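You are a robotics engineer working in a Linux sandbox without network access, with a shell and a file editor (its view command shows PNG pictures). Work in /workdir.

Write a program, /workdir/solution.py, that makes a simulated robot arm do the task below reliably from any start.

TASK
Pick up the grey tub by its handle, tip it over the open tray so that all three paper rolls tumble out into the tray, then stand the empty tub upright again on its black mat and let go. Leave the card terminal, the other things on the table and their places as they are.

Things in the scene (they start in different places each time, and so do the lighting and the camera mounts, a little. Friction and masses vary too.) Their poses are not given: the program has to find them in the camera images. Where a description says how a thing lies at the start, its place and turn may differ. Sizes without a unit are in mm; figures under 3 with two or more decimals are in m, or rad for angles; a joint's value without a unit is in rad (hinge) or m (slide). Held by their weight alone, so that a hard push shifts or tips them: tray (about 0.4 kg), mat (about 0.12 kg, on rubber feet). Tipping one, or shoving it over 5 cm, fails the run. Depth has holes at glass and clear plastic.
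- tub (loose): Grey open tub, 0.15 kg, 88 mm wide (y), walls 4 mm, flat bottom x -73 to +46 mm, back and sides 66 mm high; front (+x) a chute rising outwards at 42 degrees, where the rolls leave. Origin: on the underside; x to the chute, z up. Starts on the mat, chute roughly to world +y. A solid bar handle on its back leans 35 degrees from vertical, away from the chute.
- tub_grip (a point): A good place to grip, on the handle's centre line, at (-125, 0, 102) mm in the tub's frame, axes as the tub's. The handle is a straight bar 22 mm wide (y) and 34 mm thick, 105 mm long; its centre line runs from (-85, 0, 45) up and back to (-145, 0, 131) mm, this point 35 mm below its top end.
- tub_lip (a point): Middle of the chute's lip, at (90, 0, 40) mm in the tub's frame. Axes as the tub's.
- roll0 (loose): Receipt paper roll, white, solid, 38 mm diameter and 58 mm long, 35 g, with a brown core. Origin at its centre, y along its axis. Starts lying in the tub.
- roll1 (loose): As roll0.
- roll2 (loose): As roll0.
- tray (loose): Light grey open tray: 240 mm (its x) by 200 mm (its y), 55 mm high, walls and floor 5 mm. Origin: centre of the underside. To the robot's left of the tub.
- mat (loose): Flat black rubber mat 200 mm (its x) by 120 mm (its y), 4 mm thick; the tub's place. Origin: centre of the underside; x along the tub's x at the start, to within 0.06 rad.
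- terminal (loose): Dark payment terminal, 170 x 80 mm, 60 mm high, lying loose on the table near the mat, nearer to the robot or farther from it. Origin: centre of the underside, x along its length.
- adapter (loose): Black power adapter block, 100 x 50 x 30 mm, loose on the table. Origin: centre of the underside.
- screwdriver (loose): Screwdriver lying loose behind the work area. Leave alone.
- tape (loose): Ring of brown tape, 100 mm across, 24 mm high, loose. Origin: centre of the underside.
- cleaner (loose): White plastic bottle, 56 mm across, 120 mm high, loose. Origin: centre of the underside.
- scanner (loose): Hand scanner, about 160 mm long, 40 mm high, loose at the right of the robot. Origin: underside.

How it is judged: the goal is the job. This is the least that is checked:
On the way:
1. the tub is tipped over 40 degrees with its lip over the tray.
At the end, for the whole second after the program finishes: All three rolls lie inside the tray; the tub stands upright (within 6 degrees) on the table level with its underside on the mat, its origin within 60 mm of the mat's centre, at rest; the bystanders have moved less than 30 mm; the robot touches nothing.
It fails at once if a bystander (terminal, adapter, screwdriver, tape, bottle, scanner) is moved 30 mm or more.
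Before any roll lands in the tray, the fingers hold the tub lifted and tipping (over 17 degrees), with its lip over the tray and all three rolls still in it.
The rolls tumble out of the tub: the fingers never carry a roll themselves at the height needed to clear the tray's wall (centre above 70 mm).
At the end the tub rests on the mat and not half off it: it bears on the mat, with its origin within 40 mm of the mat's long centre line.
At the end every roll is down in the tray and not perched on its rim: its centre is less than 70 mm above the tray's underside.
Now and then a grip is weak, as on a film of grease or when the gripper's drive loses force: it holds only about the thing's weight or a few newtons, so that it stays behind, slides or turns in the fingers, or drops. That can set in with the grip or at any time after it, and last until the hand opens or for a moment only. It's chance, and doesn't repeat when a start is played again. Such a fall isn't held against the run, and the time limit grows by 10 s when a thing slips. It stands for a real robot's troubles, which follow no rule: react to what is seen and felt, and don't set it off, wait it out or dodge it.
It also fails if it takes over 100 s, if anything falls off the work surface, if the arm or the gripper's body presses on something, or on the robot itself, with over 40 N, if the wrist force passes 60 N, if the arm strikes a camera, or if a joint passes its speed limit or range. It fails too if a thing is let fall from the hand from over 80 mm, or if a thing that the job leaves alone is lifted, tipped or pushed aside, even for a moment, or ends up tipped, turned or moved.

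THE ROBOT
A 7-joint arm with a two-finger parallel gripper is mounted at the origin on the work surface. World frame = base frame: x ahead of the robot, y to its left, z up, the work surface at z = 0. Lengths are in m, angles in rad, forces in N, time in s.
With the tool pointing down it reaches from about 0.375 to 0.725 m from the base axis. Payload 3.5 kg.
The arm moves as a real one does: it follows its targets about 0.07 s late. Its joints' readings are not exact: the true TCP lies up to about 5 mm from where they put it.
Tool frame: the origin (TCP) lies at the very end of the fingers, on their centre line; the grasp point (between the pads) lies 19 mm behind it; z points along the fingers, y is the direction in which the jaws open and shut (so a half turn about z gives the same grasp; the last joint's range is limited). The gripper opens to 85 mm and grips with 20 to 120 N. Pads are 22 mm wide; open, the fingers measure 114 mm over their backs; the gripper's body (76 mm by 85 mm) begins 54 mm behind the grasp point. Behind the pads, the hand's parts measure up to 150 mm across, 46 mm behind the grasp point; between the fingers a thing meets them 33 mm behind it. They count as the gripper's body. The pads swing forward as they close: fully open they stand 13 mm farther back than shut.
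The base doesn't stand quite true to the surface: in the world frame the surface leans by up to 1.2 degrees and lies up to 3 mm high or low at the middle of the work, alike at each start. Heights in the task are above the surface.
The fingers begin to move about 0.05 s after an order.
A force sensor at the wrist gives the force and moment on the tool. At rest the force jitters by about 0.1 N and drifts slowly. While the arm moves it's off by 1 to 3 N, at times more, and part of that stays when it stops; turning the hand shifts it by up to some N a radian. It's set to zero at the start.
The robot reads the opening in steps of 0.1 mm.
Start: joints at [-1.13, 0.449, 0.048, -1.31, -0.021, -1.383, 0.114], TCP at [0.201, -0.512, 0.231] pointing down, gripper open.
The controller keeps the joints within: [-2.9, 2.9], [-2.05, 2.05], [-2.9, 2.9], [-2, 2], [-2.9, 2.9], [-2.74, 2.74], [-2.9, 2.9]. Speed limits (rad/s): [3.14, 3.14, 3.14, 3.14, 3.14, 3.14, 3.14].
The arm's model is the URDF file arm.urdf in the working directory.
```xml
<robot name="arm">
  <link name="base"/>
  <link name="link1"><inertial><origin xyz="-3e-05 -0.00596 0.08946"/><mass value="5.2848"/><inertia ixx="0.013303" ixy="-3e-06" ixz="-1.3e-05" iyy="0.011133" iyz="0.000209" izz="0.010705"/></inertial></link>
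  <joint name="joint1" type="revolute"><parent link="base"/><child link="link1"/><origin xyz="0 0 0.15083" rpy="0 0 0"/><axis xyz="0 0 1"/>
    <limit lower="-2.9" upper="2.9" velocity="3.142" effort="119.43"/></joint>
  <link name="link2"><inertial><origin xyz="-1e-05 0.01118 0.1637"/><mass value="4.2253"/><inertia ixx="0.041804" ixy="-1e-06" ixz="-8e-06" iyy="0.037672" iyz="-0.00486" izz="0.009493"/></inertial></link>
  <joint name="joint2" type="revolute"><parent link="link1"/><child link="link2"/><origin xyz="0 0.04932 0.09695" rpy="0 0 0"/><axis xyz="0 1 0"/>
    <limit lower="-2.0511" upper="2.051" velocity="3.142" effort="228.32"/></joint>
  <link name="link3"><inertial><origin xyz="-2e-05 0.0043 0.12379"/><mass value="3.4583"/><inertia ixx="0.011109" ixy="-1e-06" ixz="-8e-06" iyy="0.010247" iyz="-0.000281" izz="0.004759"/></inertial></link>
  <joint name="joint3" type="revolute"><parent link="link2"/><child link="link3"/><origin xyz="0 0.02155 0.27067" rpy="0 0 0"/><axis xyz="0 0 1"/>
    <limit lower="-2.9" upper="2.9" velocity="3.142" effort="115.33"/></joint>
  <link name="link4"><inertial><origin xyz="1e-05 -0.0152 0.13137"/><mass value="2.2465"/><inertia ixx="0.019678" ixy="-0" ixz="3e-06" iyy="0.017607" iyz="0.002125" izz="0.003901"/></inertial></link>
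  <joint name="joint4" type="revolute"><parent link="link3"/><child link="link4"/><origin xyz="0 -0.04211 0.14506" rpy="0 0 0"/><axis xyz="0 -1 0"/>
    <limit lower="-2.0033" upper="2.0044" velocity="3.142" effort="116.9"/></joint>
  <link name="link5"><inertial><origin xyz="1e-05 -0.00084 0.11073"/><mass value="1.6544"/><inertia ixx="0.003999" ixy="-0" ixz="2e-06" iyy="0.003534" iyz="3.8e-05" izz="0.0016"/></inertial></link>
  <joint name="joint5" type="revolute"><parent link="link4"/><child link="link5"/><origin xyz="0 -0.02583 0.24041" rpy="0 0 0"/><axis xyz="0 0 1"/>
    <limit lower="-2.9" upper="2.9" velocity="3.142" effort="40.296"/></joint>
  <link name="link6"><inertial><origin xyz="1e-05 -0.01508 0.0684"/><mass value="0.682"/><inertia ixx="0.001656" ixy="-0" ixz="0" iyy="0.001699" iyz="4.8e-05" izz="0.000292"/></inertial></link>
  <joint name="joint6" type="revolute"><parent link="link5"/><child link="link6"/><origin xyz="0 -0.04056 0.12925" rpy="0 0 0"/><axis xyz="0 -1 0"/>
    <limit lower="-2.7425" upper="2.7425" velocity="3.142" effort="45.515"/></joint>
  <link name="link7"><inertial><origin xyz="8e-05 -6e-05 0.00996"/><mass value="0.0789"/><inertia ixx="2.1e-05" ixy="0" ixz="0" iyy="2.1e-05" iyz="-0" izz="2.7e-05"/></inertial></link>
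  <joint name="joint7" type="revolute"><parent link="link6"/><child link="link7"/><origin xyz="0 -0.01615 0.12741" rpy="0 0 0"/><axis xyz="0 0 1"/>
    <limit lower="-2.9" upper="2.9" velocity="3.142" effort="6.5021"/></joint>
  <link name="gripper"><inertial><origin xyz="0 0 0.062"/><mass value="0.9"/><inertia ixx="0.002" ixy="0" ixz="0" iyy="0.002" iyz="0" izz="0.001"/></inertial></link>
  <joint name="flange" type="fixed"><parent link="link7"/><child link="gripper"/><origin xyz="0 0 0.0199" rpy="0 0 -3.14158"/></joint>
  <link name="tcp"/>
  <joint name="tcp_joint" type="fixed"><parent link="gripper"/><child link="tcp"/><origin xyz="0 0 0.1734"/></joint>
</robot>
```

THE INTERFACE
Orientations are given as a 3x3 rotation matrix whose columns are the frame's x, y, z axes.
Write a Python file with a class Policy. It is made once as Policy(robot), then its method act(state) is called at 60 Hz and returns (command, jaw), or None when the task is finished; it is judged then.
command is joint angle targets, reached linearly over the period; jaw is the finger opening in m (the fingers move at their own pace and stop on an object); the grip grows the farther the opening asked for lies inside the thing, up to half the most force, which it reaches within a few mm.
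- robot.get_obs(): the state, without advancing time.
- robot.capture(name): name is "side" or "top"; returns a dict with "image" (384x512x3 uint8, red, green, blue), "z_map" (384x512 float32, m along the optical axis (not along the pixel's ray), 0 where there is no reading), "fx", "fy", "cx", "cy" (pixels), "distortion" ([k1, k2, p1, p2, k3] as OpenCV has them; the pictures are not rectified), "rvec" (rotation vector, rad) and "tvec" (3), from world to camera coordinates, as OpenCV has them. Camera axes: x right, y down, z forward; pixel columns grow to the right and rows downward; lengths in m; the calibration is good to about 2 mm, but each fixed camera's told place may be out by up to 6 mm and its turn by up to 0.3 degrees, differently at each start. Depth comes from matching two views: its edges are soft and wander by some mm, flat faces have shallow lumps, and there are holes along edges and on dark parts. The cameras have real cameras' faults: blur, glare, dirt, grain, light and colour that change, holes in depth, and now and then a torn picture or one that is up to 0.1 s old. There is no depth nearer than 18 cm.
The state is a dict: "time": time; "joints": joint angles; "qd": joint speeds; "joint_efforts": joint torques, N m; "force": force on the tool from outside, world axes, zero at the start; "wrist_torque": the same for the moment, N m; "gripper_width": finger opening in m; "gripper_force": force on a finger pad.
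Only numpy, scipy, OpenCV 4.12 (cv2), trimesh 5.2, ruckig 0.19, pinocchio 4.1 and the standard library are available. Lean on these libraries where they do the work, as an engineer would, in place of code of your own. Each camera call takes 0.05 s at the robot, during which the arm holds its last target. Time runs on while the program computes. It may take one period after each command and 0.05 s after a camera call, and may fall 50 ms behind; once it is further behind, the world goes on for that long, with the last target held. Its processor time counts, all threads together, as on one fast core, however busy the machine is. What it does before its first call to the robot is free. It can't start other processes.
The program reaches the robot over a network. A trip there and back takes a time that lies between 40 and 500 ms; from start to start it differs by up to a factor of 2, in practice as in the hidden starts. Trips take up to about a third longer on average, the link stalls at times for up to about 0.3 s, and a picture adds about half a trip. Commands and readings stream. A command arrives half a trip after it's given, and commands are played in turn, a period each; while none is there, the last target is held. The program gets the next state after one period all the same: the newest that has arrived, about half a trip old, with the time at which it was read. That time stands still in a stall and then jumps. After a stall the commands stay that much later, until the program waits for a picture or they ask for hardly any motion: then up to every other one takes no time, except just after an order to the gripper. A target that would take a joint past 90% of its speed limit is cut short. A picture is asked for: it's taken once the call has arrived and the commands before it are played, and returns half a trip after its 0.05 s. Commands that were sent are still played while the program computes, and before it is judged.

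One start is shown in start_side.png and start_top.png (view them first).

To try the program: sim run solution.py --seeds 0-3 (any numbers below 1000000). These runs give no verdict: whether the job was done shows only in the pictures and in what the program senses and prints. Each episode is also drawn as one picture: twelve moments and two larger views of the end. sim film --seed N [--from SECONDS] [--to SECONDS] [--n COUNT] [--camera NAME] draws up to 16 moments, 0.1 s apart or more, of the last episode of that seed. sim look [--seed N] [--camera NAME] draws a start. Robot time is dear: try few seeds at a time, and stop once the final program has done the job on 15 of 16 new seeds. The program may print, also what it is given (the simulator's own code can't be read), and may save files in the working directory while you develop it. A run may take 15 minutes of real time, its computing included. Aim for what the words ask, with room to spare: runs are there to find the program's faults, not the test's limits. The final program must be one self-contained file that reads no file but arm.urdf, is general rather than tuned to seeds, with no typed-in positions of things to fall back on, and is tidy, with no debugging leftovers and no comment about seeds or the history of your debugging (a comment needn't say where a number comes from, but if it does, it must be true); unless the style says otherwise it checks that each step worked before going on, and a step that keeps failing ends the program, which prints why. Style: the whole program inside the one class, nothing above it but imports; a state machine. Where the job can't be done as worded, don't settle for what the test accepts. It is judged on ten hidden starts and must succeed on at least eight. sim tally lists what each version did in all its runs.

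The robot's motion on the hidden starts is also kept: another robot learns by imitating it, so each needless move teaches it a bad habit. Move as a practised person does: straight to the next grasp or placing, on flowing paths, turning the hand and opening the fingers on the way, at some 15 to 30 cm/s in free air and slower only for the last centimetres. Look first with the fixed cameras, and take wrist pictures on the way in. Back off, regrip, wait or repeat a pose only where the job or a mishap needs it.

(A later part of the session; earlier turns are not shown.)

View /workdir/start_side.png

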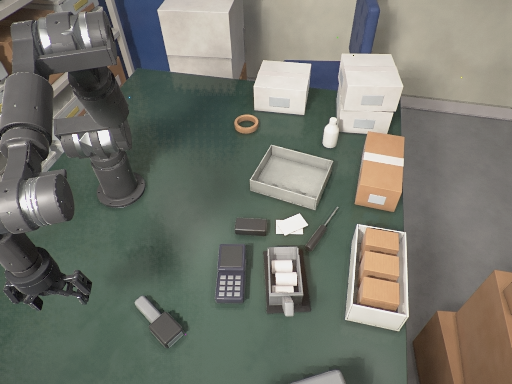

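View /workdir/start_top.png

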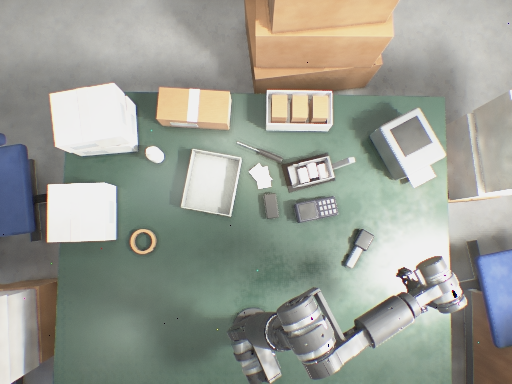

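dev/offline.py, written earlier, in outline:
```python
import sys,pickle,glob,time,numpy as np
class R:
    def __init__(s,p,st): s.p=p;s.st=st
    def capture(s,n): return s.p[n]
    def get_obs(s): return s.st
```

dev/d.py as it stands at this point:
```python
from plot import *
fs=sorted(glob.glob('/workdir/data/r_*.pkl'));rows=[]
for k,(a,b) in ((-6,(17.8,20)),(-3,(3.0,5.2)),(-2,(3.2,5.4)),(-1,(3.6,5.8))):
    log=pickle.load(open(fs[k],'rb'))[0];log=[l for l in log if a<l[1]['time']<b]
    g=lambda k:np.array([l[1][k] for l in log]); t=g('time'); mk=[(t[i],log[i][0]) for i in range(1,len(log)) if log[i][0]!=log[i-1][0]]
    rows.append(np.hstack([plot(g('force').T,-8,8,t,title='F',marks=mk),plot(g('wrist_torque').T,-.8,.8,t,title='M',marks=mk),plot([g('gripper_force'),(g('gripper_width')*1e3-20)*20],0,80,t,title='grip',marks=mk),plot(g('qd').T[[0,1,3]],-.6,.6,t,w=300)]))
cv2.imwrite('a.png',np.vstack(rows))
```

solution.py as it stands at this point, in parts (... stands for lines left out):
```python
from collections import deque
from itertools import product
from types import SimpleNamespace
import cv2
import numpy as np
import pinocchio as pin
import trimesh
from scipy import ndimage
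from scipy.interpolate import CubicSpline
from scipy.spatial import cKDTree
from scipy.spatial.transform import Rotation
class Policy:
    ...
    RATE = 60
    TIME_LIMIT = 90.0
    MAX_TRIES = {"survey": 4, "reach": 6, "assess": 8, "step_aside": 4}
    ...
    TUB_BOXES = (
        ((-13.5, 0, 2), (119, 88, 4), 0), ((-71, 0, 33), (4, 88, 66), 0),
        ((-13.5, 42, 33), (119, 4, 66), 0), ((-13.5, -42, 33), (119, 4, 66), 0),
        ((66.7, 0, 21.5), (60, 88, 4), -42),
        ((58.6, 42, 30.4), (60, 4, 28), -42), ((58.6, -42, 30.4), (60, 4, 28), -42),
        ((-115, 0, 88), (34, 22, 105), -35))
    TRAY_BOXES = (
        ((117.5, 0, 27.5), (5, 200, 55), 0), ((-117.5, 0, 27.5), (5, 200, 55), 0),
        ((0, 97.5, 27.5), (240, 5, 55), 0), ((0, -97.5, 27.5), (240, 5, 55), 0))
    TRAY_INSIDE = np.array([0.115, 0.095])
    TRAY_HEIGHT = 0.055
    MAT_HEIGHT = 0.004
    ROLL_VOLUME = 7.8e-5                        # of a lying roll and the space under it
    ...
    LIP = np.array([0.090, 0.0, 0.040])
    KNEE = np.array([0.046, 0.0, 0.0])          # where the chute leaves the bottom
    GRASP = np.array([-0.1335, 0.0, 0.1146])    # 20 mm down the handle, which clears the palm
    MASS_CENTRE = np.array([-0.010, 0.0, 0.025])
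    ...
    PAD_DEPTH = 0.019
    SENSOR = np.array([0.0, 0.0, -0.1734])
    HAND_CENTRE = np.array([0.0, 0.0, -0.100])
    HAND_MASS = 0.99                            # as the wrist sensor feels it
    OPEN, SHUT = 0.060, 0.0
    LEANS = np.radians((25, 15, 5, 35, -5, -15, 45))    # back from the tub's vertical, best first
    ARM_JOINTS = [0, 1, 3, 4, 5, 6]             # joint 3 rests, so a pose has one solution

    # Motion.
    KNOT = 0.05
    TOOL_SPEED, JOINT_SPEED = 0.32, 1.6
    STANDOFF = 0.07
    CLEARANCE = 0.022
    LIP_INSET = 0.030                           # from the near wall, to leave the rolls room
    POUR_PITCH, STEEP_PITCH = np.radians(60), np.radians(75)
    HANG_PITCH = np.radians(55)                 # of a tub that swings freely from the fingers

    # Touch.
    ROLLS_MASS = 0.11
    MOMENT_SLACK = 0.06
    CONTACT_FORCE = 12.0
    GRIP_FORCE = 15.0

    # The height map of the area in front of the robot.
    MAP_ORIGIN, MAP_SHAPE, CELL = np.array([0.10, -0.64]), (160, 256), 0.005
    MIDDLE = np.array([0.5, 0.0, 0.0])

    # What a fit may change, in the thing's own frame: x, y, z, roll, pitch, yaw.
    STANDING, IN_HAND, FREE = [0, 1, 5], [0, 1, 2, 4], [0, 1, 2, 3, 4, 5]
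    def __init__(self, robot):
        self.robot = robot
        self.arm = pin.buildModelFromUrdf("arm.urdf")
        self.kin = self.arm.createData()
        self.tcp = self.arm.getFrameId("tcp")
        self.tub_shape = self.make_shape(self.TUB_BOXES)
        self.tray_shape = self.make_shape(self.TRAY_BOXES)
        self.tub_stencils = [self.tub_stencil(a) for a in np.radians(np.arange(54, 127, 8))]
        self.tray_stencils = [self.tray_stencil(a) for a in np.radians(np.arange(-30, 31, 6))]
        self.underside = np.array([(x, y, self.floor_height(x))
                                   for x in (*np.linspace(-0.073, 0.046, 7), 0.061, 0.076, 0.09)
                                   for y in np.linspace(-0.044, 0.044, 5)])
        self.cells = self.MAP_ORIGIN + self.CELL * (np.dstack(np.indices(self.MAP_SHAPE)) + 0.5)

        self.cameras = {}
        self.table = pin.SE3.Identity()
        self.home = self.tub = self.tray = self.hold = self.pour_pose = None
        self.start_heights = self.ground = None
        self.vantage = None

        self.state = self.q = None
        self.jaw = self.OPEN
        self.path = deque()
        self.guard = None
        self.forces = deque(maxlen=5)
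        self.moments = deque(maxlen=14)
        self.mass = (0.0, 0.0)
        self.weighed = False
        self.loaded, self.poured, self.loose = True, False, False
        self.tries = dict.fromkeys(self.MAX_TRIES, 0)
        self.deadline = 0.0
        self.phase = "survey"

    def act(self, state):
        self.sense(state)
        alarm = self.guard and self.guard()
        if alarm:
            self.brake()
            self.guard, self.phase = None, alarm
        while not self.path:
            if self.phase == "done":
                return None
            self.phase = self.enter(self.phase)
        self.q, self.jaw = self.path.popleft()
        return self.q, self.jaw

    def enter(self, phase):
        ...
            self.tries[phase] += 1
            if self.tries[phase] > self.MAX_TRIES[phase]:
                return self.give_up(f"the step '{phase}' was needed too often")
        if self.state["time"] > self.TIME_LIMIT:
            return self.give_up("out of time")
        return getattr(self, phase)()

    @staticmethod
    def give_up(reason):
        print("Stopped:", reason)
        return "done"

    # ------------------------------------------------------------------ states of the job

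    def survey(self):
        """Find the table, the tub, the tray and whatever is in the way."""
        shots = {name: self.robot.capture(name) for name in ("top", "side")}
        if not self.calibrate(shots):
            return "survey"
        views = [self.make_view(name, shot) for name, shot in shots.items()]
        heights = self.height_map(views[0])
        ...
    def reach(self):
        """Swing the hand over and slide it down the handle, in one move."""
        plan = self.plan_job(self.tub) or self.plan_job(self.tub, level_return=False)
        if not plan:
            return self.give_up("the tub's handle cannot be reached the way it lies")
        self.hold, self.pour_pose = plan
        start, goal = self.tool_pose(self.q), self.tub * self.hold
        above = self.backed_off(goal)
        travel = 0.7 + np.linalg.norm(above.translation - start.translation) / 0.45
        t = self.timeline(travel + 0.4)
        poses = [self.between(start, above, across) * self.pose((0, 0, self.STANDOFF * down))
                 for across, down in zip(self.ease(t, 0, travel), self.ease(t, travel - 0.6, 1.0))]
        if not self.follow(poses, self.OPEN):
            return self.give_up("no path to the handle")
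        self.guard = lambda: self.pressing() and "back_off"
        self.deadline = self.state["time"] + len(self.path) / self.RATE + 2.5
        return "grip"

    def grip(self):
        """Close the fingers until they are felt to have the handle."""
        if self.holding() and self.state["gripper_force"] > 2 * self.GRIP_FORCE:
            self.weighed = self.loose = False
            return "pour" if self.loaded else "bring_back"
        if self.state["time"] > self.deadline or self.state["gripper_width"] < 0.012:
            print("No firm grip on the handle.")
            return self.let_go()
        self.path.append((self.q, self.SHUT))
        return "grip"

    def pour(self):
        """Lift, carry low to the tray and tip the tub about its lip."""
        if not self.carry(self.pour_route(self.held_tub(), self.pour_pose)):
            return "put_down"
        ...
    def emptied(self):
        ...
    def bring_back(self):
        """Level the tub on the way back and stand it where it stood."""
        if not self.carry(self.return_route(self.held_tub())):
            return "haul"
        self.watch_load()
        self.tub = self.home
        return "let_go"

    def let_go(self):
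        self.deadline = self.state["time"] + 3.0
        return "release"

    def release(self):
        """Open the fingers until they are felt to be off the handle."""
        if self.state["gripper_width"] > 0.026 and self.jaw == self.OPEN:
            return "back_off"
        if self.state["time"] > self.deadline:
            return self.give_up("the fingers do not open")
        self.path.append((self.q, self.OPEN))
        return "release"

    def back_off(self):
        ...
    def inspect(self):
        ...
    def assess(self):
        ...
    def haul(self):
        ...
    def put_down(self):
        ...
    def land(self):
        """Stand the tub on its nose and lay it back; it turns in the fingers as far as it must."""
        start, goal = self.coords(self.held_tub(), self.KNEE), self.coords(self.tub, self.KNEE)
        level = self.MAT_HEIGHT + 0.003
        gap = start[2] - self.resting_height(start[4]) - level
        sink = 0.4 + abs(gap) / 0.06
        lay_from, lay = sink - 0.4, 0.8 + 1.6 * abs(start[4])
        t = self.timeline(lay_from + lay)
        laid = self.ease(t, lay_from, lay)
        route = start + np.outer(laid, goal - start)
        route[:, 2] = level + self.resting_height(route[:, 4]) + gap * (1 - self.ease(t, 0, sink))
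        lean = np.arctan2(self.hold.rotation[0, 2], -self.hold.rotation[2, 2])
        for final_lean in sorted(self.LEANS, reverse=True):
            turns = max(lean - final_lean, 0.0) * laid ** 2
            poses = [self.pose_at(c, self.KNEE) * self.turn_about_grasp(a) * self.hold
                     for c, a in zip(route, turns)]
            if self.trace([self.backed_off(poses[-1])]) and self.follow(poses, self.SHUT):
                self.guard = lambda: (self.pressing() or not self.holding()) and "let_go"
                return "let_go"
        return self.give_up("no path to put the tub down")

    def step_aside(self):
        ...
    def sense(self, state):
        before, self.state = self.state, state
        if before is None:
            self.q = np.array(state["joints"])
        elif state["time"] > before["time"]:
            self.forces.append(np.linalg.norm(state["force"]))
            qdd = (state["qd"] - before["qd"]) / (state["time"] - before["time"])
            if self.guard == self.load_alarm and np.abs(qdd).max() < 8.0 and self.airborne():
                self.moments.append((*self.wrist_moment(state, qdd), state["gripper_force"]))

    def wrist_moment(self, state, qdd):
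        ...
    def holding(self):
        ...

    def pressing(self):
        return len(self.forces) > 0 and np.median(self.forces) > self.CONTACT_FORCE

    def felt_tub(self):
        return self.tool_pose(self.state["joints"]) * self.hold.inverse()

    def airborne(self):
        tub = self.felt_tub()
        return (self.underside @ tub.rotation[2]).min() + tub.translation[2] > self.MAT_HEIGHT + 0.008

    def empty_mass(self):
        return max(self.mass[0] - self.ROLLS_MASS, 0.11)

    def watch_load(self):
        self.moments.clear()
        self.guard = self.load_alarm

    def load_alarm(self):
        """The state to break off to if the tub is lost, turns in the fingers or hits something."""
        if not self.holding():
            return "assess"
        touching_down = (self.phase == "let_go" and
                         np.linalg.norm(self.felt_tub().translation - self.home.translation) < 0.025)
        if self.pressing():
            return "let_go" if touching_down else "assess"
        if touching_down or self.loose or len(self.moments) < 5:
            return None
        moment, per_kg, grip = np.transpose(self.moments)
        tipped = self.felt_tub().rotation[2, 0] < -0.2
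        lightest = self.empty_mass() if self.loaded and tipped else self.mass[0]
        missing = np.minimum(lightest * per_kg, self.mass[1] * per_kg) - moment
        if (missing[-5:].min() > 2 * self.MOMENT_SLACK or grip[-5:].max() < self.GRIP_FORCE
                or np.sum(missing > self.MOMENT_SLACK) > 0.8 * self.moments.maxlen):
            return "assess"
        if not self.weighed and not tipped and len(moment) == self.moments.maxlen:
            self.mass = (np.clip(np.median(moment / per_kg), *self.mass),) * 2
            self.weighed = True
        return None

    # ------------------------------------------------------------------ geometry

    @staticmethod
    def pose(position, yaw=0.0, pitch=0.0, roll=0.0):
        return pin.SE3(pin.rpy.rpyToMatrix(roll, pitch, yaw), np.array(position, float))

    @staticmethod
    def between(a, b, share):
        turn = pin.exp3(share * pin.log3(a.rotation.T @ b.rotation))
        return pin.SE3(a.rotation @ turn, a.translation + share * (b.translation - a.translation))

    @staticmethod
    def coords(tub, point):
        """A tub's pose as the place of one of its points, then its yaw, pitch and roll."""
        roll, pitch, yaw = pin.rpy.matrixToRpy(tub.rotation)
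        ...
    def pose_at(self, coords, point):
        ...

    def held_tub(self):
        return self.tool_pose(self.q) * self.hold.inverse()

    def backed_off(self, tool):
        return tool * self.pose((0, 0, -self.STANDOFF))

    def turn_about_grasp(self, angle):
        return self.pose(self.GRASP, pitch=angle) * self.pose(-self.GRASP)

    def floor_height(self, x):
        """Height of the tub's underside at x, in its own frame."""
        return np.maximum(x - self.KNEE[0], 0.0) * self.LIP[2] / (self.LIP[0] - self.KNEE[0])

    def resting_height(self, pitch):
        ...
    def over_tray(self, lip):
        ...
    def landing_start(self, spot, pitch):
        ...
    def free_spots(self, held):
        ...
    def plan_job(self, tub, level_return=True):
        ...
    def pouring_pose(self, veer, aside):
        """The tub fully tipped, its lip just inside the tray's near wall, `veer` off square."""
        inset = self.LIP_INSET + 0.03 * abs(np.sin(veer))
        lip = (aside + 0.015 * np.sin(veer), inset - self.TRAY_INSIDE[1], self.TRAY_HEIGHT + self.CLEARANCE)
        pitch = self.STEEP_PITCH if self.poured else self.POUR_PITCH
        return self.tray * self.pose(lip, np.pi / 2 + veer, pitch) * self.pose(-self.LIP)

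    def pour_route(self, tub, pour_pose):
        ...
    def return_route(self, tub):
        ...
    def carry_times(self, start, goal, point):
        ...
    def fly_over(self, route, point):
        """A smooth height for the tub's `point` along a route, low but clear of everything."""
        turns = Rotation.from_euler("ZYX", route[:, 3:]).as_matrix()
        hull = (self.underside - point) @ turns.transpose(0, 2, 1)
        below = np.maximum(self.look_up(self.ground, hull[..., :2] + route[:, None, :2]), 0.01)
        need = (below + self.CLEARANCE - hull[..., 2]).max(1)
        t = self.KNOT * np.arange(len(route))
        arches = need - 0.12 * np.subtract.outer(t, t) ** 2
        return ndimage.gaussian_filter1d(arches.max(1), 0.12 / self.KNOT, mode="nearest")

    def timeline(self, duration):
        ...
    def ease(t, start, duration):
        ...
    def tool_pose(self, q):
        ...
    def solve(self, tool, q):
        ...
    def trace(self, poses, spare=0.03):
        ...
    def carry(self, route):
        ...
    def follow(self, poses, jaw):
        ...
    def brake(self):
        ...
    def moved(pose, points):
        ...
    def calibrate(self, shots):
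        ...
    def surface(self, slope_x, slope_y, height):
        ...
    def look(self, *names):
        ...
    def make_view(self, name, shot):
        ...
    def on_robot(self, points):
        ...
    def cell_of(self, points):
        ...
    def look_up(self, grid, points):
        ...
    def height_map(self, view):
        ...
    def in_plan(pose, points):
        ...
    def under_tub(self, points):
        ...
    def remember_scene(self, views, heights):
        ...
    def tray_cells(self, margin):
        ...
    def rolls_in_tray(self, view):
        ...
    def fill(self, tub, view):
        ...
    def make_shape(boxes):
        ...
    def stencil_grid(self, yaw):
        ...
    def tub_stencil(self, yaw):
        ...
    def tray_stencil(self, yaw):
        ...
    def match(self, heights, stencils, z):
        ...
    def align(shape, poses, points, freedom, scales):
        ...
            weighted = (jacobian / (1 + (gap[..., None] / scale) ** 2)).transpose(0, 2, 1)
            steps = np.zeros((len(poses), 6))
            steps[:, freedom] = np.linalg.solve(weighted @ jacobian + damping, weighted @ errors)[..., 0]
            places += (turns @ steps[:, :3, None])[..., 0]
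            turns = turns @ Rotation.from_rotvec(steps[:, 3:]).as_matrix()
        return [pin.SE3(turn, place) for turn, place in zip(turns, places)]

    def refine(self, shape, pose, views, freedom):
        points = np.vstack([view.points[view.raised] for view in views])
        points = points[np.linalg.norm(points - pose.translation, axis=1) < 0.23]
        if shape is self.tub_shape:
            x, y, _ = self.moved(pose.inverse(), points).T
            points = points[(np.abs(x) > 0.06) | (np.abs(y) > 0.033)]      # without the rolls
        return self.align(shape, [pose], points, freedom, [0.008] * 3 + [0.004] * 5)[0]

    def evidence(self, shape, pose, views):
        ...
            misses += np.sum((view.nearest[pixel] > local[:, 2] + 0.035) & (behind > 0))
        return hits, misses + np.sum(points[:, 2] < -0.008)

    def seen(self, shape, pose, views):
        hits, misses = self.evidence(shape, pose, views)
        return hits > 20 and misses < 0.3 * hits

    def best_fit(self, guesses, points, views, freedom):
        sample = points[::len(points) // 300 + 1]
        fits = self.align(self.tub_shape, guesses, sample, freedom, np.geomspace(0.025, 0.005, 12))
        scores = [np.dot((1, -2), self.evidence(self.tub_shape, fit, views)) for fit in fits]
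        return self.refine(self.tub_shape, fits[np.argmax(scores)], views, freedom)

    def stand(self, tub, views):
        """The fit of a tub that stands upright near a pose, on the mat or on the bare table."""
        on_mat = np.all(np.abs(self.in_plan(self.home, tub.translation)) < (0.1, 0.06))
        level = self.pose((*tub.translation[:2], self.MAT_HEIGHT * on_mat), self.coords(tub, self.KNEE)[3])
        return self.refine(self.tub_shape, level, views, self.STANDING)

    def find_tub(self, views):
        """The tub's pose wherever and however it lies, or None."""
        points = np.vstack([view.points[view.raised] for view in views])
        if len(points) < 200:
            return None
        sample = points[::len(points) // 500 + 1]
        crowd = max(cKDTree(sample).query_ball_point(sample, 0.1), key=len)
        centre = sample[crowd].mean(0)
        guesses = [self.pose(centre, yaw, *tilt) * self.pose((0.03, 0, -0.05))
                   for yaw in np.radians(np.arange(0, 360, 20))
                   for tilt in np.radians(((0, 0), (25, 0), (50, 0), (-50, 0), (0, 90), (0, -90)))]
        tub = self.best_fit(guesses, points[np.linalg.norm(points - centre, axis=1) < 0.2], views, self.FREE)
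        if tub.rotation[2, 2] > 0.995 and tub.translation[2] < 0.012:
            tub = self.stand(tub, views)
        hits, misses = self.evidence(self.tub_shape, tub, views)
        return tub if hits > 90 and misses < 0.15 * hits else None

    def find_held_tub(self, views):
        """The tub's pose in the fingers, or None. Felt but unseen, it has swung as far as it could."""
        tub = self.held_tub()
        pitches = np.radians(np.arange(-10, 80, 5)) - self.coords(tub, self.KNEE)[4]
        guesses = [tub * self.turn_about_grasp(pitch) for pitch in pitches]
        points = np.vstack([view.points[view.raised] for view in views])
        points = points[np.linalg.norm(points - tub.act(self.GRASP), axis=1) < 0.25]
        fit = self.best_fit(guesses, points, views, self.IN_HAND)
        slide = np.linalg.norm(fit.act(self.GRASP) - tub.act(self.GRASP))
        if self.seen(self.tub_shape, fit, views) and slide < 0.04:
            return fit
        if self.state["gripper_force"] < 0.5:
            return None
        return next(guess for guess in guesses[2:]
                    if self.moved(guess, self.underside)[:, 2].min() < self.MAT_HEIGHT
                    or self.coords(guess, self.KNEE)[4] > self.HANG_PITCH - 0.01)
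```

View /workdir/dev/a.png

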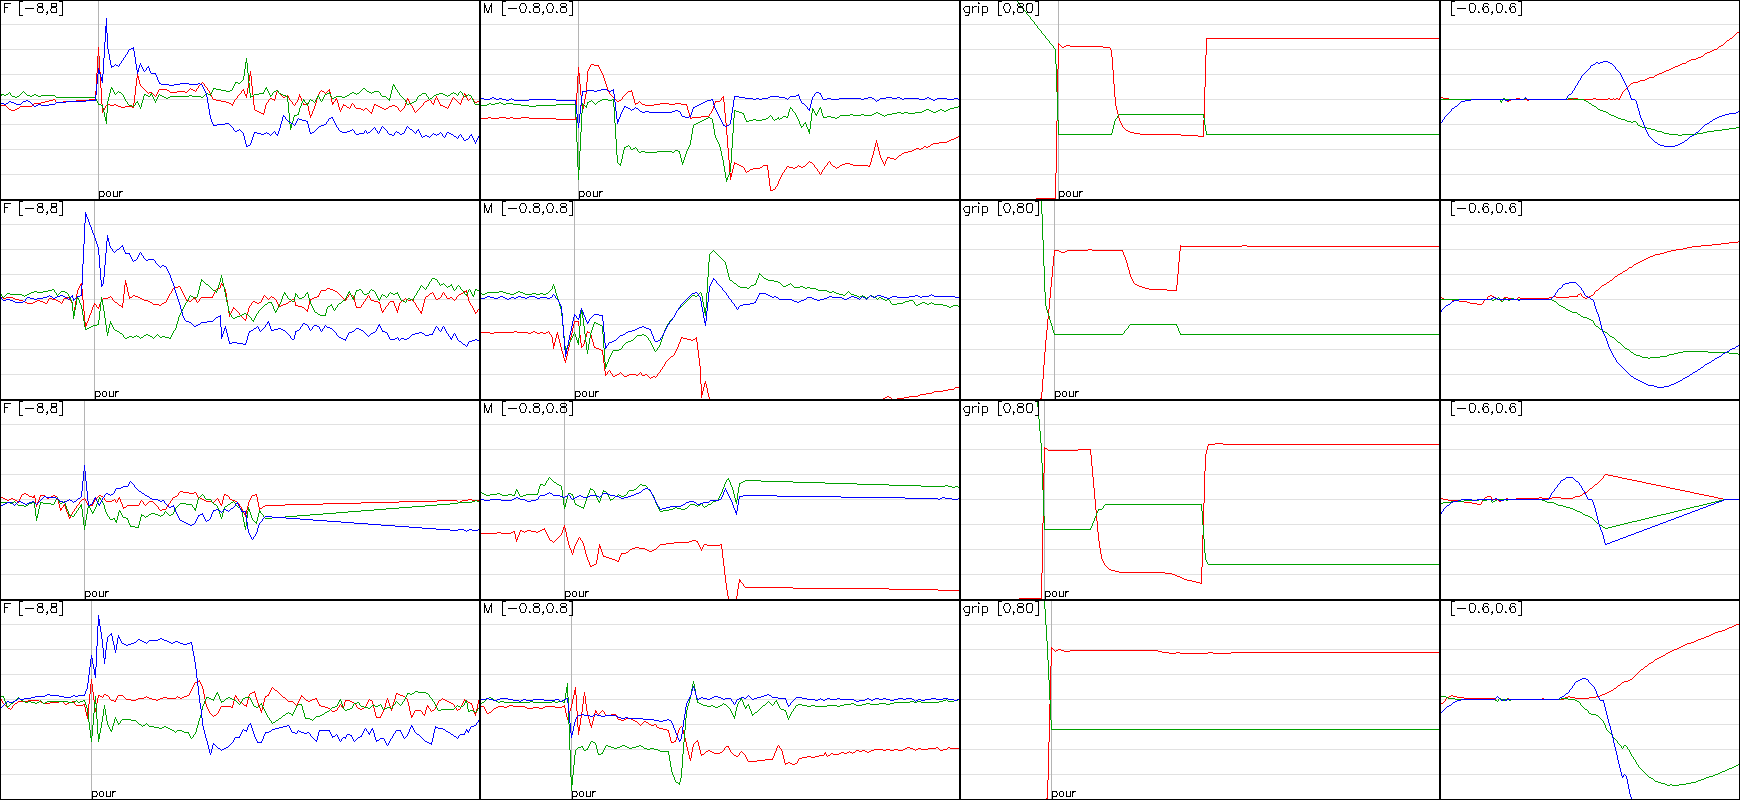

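```bash
cd /workdir; python3 - <<'E'
s=open('solution.py').read()
def sub(a,b,new):
    global s
    i=s.index(a);j=s.index(b,i);s=s[:i]+new+s[j:]
def rep(a,b,n=1):
    global s
    assert s.count(a)==n,(a,s.count(a)); s=s.replace(a,b)
rep("    GRIP_FORCE = 15.0\n","    GRIP_FORCE = 35.0                           # with less the loaded tub may turn\n    FINGER_TIME = 1.5\n")
rep("    CLEARANCE = 0.022\n","    CLEARANCE, POUR_CLEARANCE = 0.028, 0.016\n")
rep("self.TRAY_HEIGHT + self.CLEARANCE)","self.TRAY_HEIGHT)")
rep('''        need = (below + self.CLEARANCE - hull[..., 2]).max(1)
''','''        clearance = np.interp(route[:, 4], (0, self.POUR_PITCH), (self.CLEARANCE, self.POUR_CLEARANCE))
        need = (below - hull[..., 2]).max(1) + clearance
''')
rep('''        self.deadline = 0.0
        self.phase = "survey"
''','''        self.phase, self.repeats = "survey", 0
''')
rep('''            self.guard, self.phase = None, alarm
''','''            self.guard, self.phase, self.repeats = None, alarm, 0
''')
rep('''            self.phase = self.enter(self.phase)
''','''            following = self.enter(self.phase)
            self.phase, self.repeats = following, self.repeats + 1 if following == self.phase else 0
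''')
rep('''        self.deadline = self.state["time"] + len(self.path) / self.RATE + 2.5
''','')
sub('    def grip(self):','        self.path.append((self.q, self.SHUT))','''    def grip(self):
        """Close the fingers until they are felt to have the handle."""
        if self.holding() and self.state["gripper_force"] > self.GRIP_FORCE:
            self.weighed = self.loose = False
            self.picked_from = self.held_tub().translation
            return "pour" if self.loaded else "bring_back"
        if self.repeats > self.FINGER_TIME * self.RATE or self.state["gripper_width"] < 0.012:
            print("No firm grip on the handle.")
            return "release"
''')
sub('    def let_go(self):','    def release','')
rep('if self.state["time"] > self.deadline:','if self.repeats > 2 * self.FINGER_TIME * self.RATE:')
s=s.replace('"let_go"','"release"')
rep("self.vantage = None","self.vantage = self.picked_from = None")
rep("        self.forces = deque(maxlen=5)\n","        self.forces, self.grips = deque(maxlen=5), deque(maxlen=4)\n")
rep('''            qdd = (state''','''            self.grips.append(state["gripper_force"])
            qdd = (state''')
rep('''self.moments.append((*self.wrist_moment(state, qdd), state["gripper_force"]))''','''self.moments.append(self.wrist_moment(state, qdd))''')
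sub('    def airborne','    def empty_mass','''    def airborne(self):
        return np.linalg.norm(self.felt_tub().translation - self.picked_from) > 0.005

''')
rep('''        self.moments.clear()
''','''        self.moments.clear()
        self.grips.clear()
''')
rep('''        if touching_down or self.loose or len(self.moments) < 5:
            return None
        moment, per_kg, grip = np''','''        if touching_down or self.loose:
            return None
        if len(self.grips) == self.grips.maxlen and max(self.grips) < self.GRIP_FORCE:
            return "assess"
        if len(self.moments) < 5:
            return None
        moment, per_kg = np''')
rep(" or grip[-5:].max() < self.GRIP_FORCE\n","\n")
rep('''        return self.refine(self.tub_shape, level, views, self.STANDING)
''','''        guesses = [level * self.turn_about_grasp(yaw=yaw) for yaw in np.radians((0, -12, 12))]
        return self.best_fit(guesses, views, self.STANDING)
''')
rep('''    def turn_about_grasp(self, angle):
        return self.pose(self.GRASP, pitch=angle) * self.pose(-self.GRASP)''','''    def turn_about_grasp(self, yaw=0.0, pitch=0.0):
        return self.pose(self.GRASP, yaw, pitch) * self.pose(-self.GRASP)''')
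rep("self.turn_about_grasp(a)","self.turn_about_grasp(pitch=a)")
rep("self.turn_about_grasp(pitch) for","self.turn_about_grasp(pitch=pitch) for")
sub('    def best_fit','    def stand','''    def best_fit(self, guesses, views, freedom):
        points = self.points_near(np.mean([guess.translation for guess in guesses], axis=0), views)
        sample = points[::len(points) // 300 + 1]
        fits = self.align(self.tub_shape, guesses, sample, freedom, np.geomspace(0.025, 0.005, 12))
        fits = guesses + fits
        scores = [np.dot((1, -2), self.evidence(self.tub_shape, fit, views)) for fit in fits]
        return self.refine(self.tub_shape, fits[np.argmax(scores)], views, freedom)

''')
rep('''    def refine(self, shape, pose, views, freedom):
        points = np.vstack([view.points[view.raised] for view in views])
        points = points[np.linalg.norm(points - pose.translation, axis=1) < 0.23]
''','''    @staticmethod
    def points_near(place, views, radius=0.23):
        points = np.vstack([view.points[view.raised] for view in views])
        return points[np.linalg.norm(points - place, axis=1) < radius]

    def refine(self, shape, pose, views, freedom):
        points = self.points_near(pose.translation, views)
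''')
rep('''        points = np.vstack([view.points[view.raised] for view in views])
        if len(points) < 200:''','''        points = self.points_near(self.MIDDLE, views, 0.6)
        if len(points) < 200:''')
rep("self.best_fit(guesses, points[np.linalg.norm(points - centre, axis=1) < 0.2], views, self.FREE)","self.best_fit(guesses, views, self.FREE)")
rep('''        points = np.vstack([view.points[view.raised] for view in views])
        points = points[np.linalg.norm(points - tub.act(self.GRASP), axis=1) < 0.25]
        fit = self.best_fit(guesses, points, views, self.IN_HAND)''','''        fit = self.best_fit(guesses, views, self.IN_HAND)''')
open('solution.py','w').write(s)
s=open('dev/tail.py').read()
s=s.replace("                else: c=","                elif squeeze<0: s.j=getattr(s,'j',21.7)+(min(st['gripper_force'],45)+squeeze)/(110*60*.7); c=(c[0],s.j/1e3)\n                else: c=")
open('dev/tail.py','w').write(s)
E
cat > dev/refit.py <<'E'
from offline import *
import pinocchio as pin
for f in sorted(glob.glob('/workdir/data/r_*.pkl')):
    log,shots,fits,FAULT,*_=pickle.load(open(f,'rb'))
    r=R({s[0]:s[1] for s in shots[:2]},log[0][1]);P=Policy(r);P.sense(log[0][1]);P.survey();prev=2
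    c=np.array([l[2][0] for l in log[:-1]]);sp=abs(np.diff(c,axis=0)).max(1)*60;print(FAULT,'max qd %.2f in'%sp.max(),log[sp.argmax()][0],'acc %.1f'%(abs(np.diff(c,2,axis=0)).max()*3600))
    for n,X in fits:
        X=pin.SE3(X);P.q=shots[n-1][2]['joints'];v=[P.make_view(s[0],s[1]) for s in shots[prev:n]];prev=n
        if len(v)==1: t=P.stand(X,v);k='stand'
        else: t=P.find_tub(v);k='find '
        print('   ',k,P.evidence(P.tub_shape,X,v),None if t is None else (P.coords(X.actInv(t),np.zeros(3)),P.evidence(P.tub_shape,t,v),P.fill(t,v[0])))
E
OMP_NUM_THREADS=1 python3 dev/refit.py | sed 's/np.int64//g;s/np.float64//g'
```

```text
None max qd 1.28 in bring_back acc 2.8
    stand ((203), (0)) (array([ 0.   ,  0.   ,  0.   , -0.002,  0.   ,  0.   ]), ((207), (0)), (0.0))
None max qd 0.98 in bring_back acc 3.4
    stand ((131), (6)) (array([ 0.   ,  0.001,  0.   , -0.008,  0.   ,  0.   ]), ((141), (7)), (0.0))
None max qd 1.22 in bring_back acc 4.0
    stand ((117), (0)) (array([ 0.001,  0.002,  0.   ,  0.01 , -0.   ,  0.   ]), ((124), (1)), (0.0029411764705882353))
None max qd 1.02 in bring_back acc 3.7
    stand ((206), (1)) (array([ 0.001,  0.001,  0.   , -0.013,  0.   ,  0.   ]), ((206), (1)), (0.0))
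('pour', 0.1, 99, 0.0) max qd 0.91 in reach acc 2.9
    stand ((122), (3)) (array([ 0.   ,  0.001,  0.   , -0.002,  0.   ,  0.   ]), ((123), (3)), (0.0))
('pour', 1.2, 99, 0.0) max qd 1.09 in bring_back acc 4.0
    stand ((140), (2)) (array([ 0.   ,  0.001,  0.   , -0.013,  0.   ,  0.   ]), ((143), (0)), (0.003401360544217687))
('pour', 0.1, 99, 22.3) max qd 0.98 in reach acc 5.3
    find  ((70), (153)) (array([-0.028,  0.032, -0.03 , -0.177, -0.43 ,  0.075]), ((258), (2)), (0.8461538461538461))
    find  ((88), (75)) None
    find  ((468), (5)) (array([-0.003,  0.   ,  0.   ,  0.003, -0.   ,  0.   ]), ((466), (4)), (0.7804878048780488))
    stand ((126), (1)) (array([ 0.   ,  0.001,  0.   ,  0.   , -0.   ,  0.   ]), ((132), (1)), (0.0))
('pour', 1.2, 99, 22.3) max qd 0.98 in pour acc 4.0
    find  ((163), (0)) (array([ 0.   , -0.   , -0.002, -0.034,  0.003, -0.02 ]), ((175), (0)), None)
    stand ((45), (6)) (array([-0.002,  0.003, -0.004, -0.002,  0.   ,  0.   ]), ((47), (6)), (0.7407407407407407))
('pour', 0.1, 99, 22.15) max qd 0.88 in bring_back acc 3.9
    find  ((96), (2)) None
    stand ((103), (2)) (array([ 0.002,  0.002,  0.   ,  0.005, -0.   ,  0.   ]), ((107), (3)), (0.7643835616438356))
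    stand ((131), (2)) (array([ 0.   ,  0.001,  0.   ,  0.004, -0.   ,  0.   ]), ((132), (2)), (0.0))
('pour', 1.2, 99, 22.15) max qd 1.09 in bring_back acc 4.0
    find  ((172), (0)) (array([ 0.   , -0.001, -0.001, -0.013, -0.011, -0.024]), ((174), (2)), None)
    stand ((71), (18)) (array([-0.   ,  0.025, -0.004,  0.123, -0.   ,  0.   ]), ((79), (14)), (0.6951566951566952))
    stand ((137), (0)) (array([ 0.   ,  0.002,  0.   , -0.028,  0.   ,  0.   ]), ((160), (0)), (0.0))
('pour', 2.8, 99, 22.15) max qd 1.30 in step_aside acc 9.6
    find  ((0), (697)) (array([ 0.088, -0.004, -0.116,  0.007, -1.043, -0.006]), ((310), (4)), (0.7222222222222222))
    find  ((321), (7)) (array([-0.003, -0.   , -0.004, -0.006,  0.   ,  0.   ]), ((330), (2)), (0.7386018237082067))
    stand ((201), (2)) (array([ 0.   ,  0.   ,  0.   ,  0.002, -0.   ,  0.   ]), ((201), (2)), (0.0))
('bring_back', 1.5, 99, 22.15) max qd 0.97 in step_aside acc 5.7
    find  ((32), (117)) (array([ 0.121, -0.023, -0.032, -0.132, -0.   ,  0.   ]), ((164), (2)), (0.0))
    find  ((234), (2)) (array([-0.003, -0.001, -0.004, -0.002,  0.   ,  0.   ]), ((212), (2)), (0.008875739644970414))
    stand ((140), (0)) (array([ 0.002, -0.   ,  0.   ,  0.004, -0.   ,  0.   ]), ((140), (0)), (0.0036231884057971015))
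('pour', 1.0, 99, 22.03) max qd 1.09 in bring_back acc 4.0
    find  ((199), (1)) (array([ 0.   ,  0.001, -0.   ,  0.015, -0.001, -0.002]), ((198), (2)), (0.8283828382838284))
    stand ((50), (12)) (array([-0.001,  0.004,  0.   ,  0.039, -0.   ,  0.   ]), ((56), (10)), (0.7170868347338936))
    stand ((179), (4)) (array([-0.   ,  0.001,  0.   , -0.013,  0.   ,  0.   ]), ((193), (2)), (0.0))
('pour', 2.7, 99, 22.03) max qd 1.19 in step_aside acc 4.1
    find  ((34), (357)) (array([ 0.062,  0.008, -0.069,  2.445, -1.372, -2.355]), ((249), (11)), (0.0))
    find  ((226), (8)) (array([-0.002, -0.001,  0.   ,  0.007,  0.011, -0.02 ]), ((267), (9)), (0.0))
    stand ((147), (1)) (array([-0.   ,  0.001,  0.   ,  0.015, -0.   ,  0.   ]), ((161), (1)), (0.0))
('bring_back', 0.0, 99, 22.06) max qd 1.12 in bring_back acc 4.7
    find  ((171), (7)) None
    find  ((61), (239)) (array([ 0.06 , -0.015, -0.038, -0.831, -0.97 ,  0.495]), ((454), (11)), (0.019230769230769232))
    find  ((494), (14)) (array([ 0.   , -0.   , -0.   ,  0.002, -0.001, -0.006]), ((489), (14)), (0.0))
    stand ((294), (4)) (array([-0.   , -0.   ,  0.   , -0.003,  0.   ,  0.   ]), ((295), (6)), (0.0))
('bring_back', 1.5, 0.25, 22.06) max qd 1.09 in bring_back acc 4.9
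    find  ((166), (7)) (array([ 0.006, -0.001,  0.001,  0.003, -0.044, -0.019]), ((182), (14)), (0.0))
    stand ((139), (0)) (array([-0.   ,  0.001,  0.   ,  0.01 , -0.   ,  0.   ]), ((137), (0)), (0.0))
```

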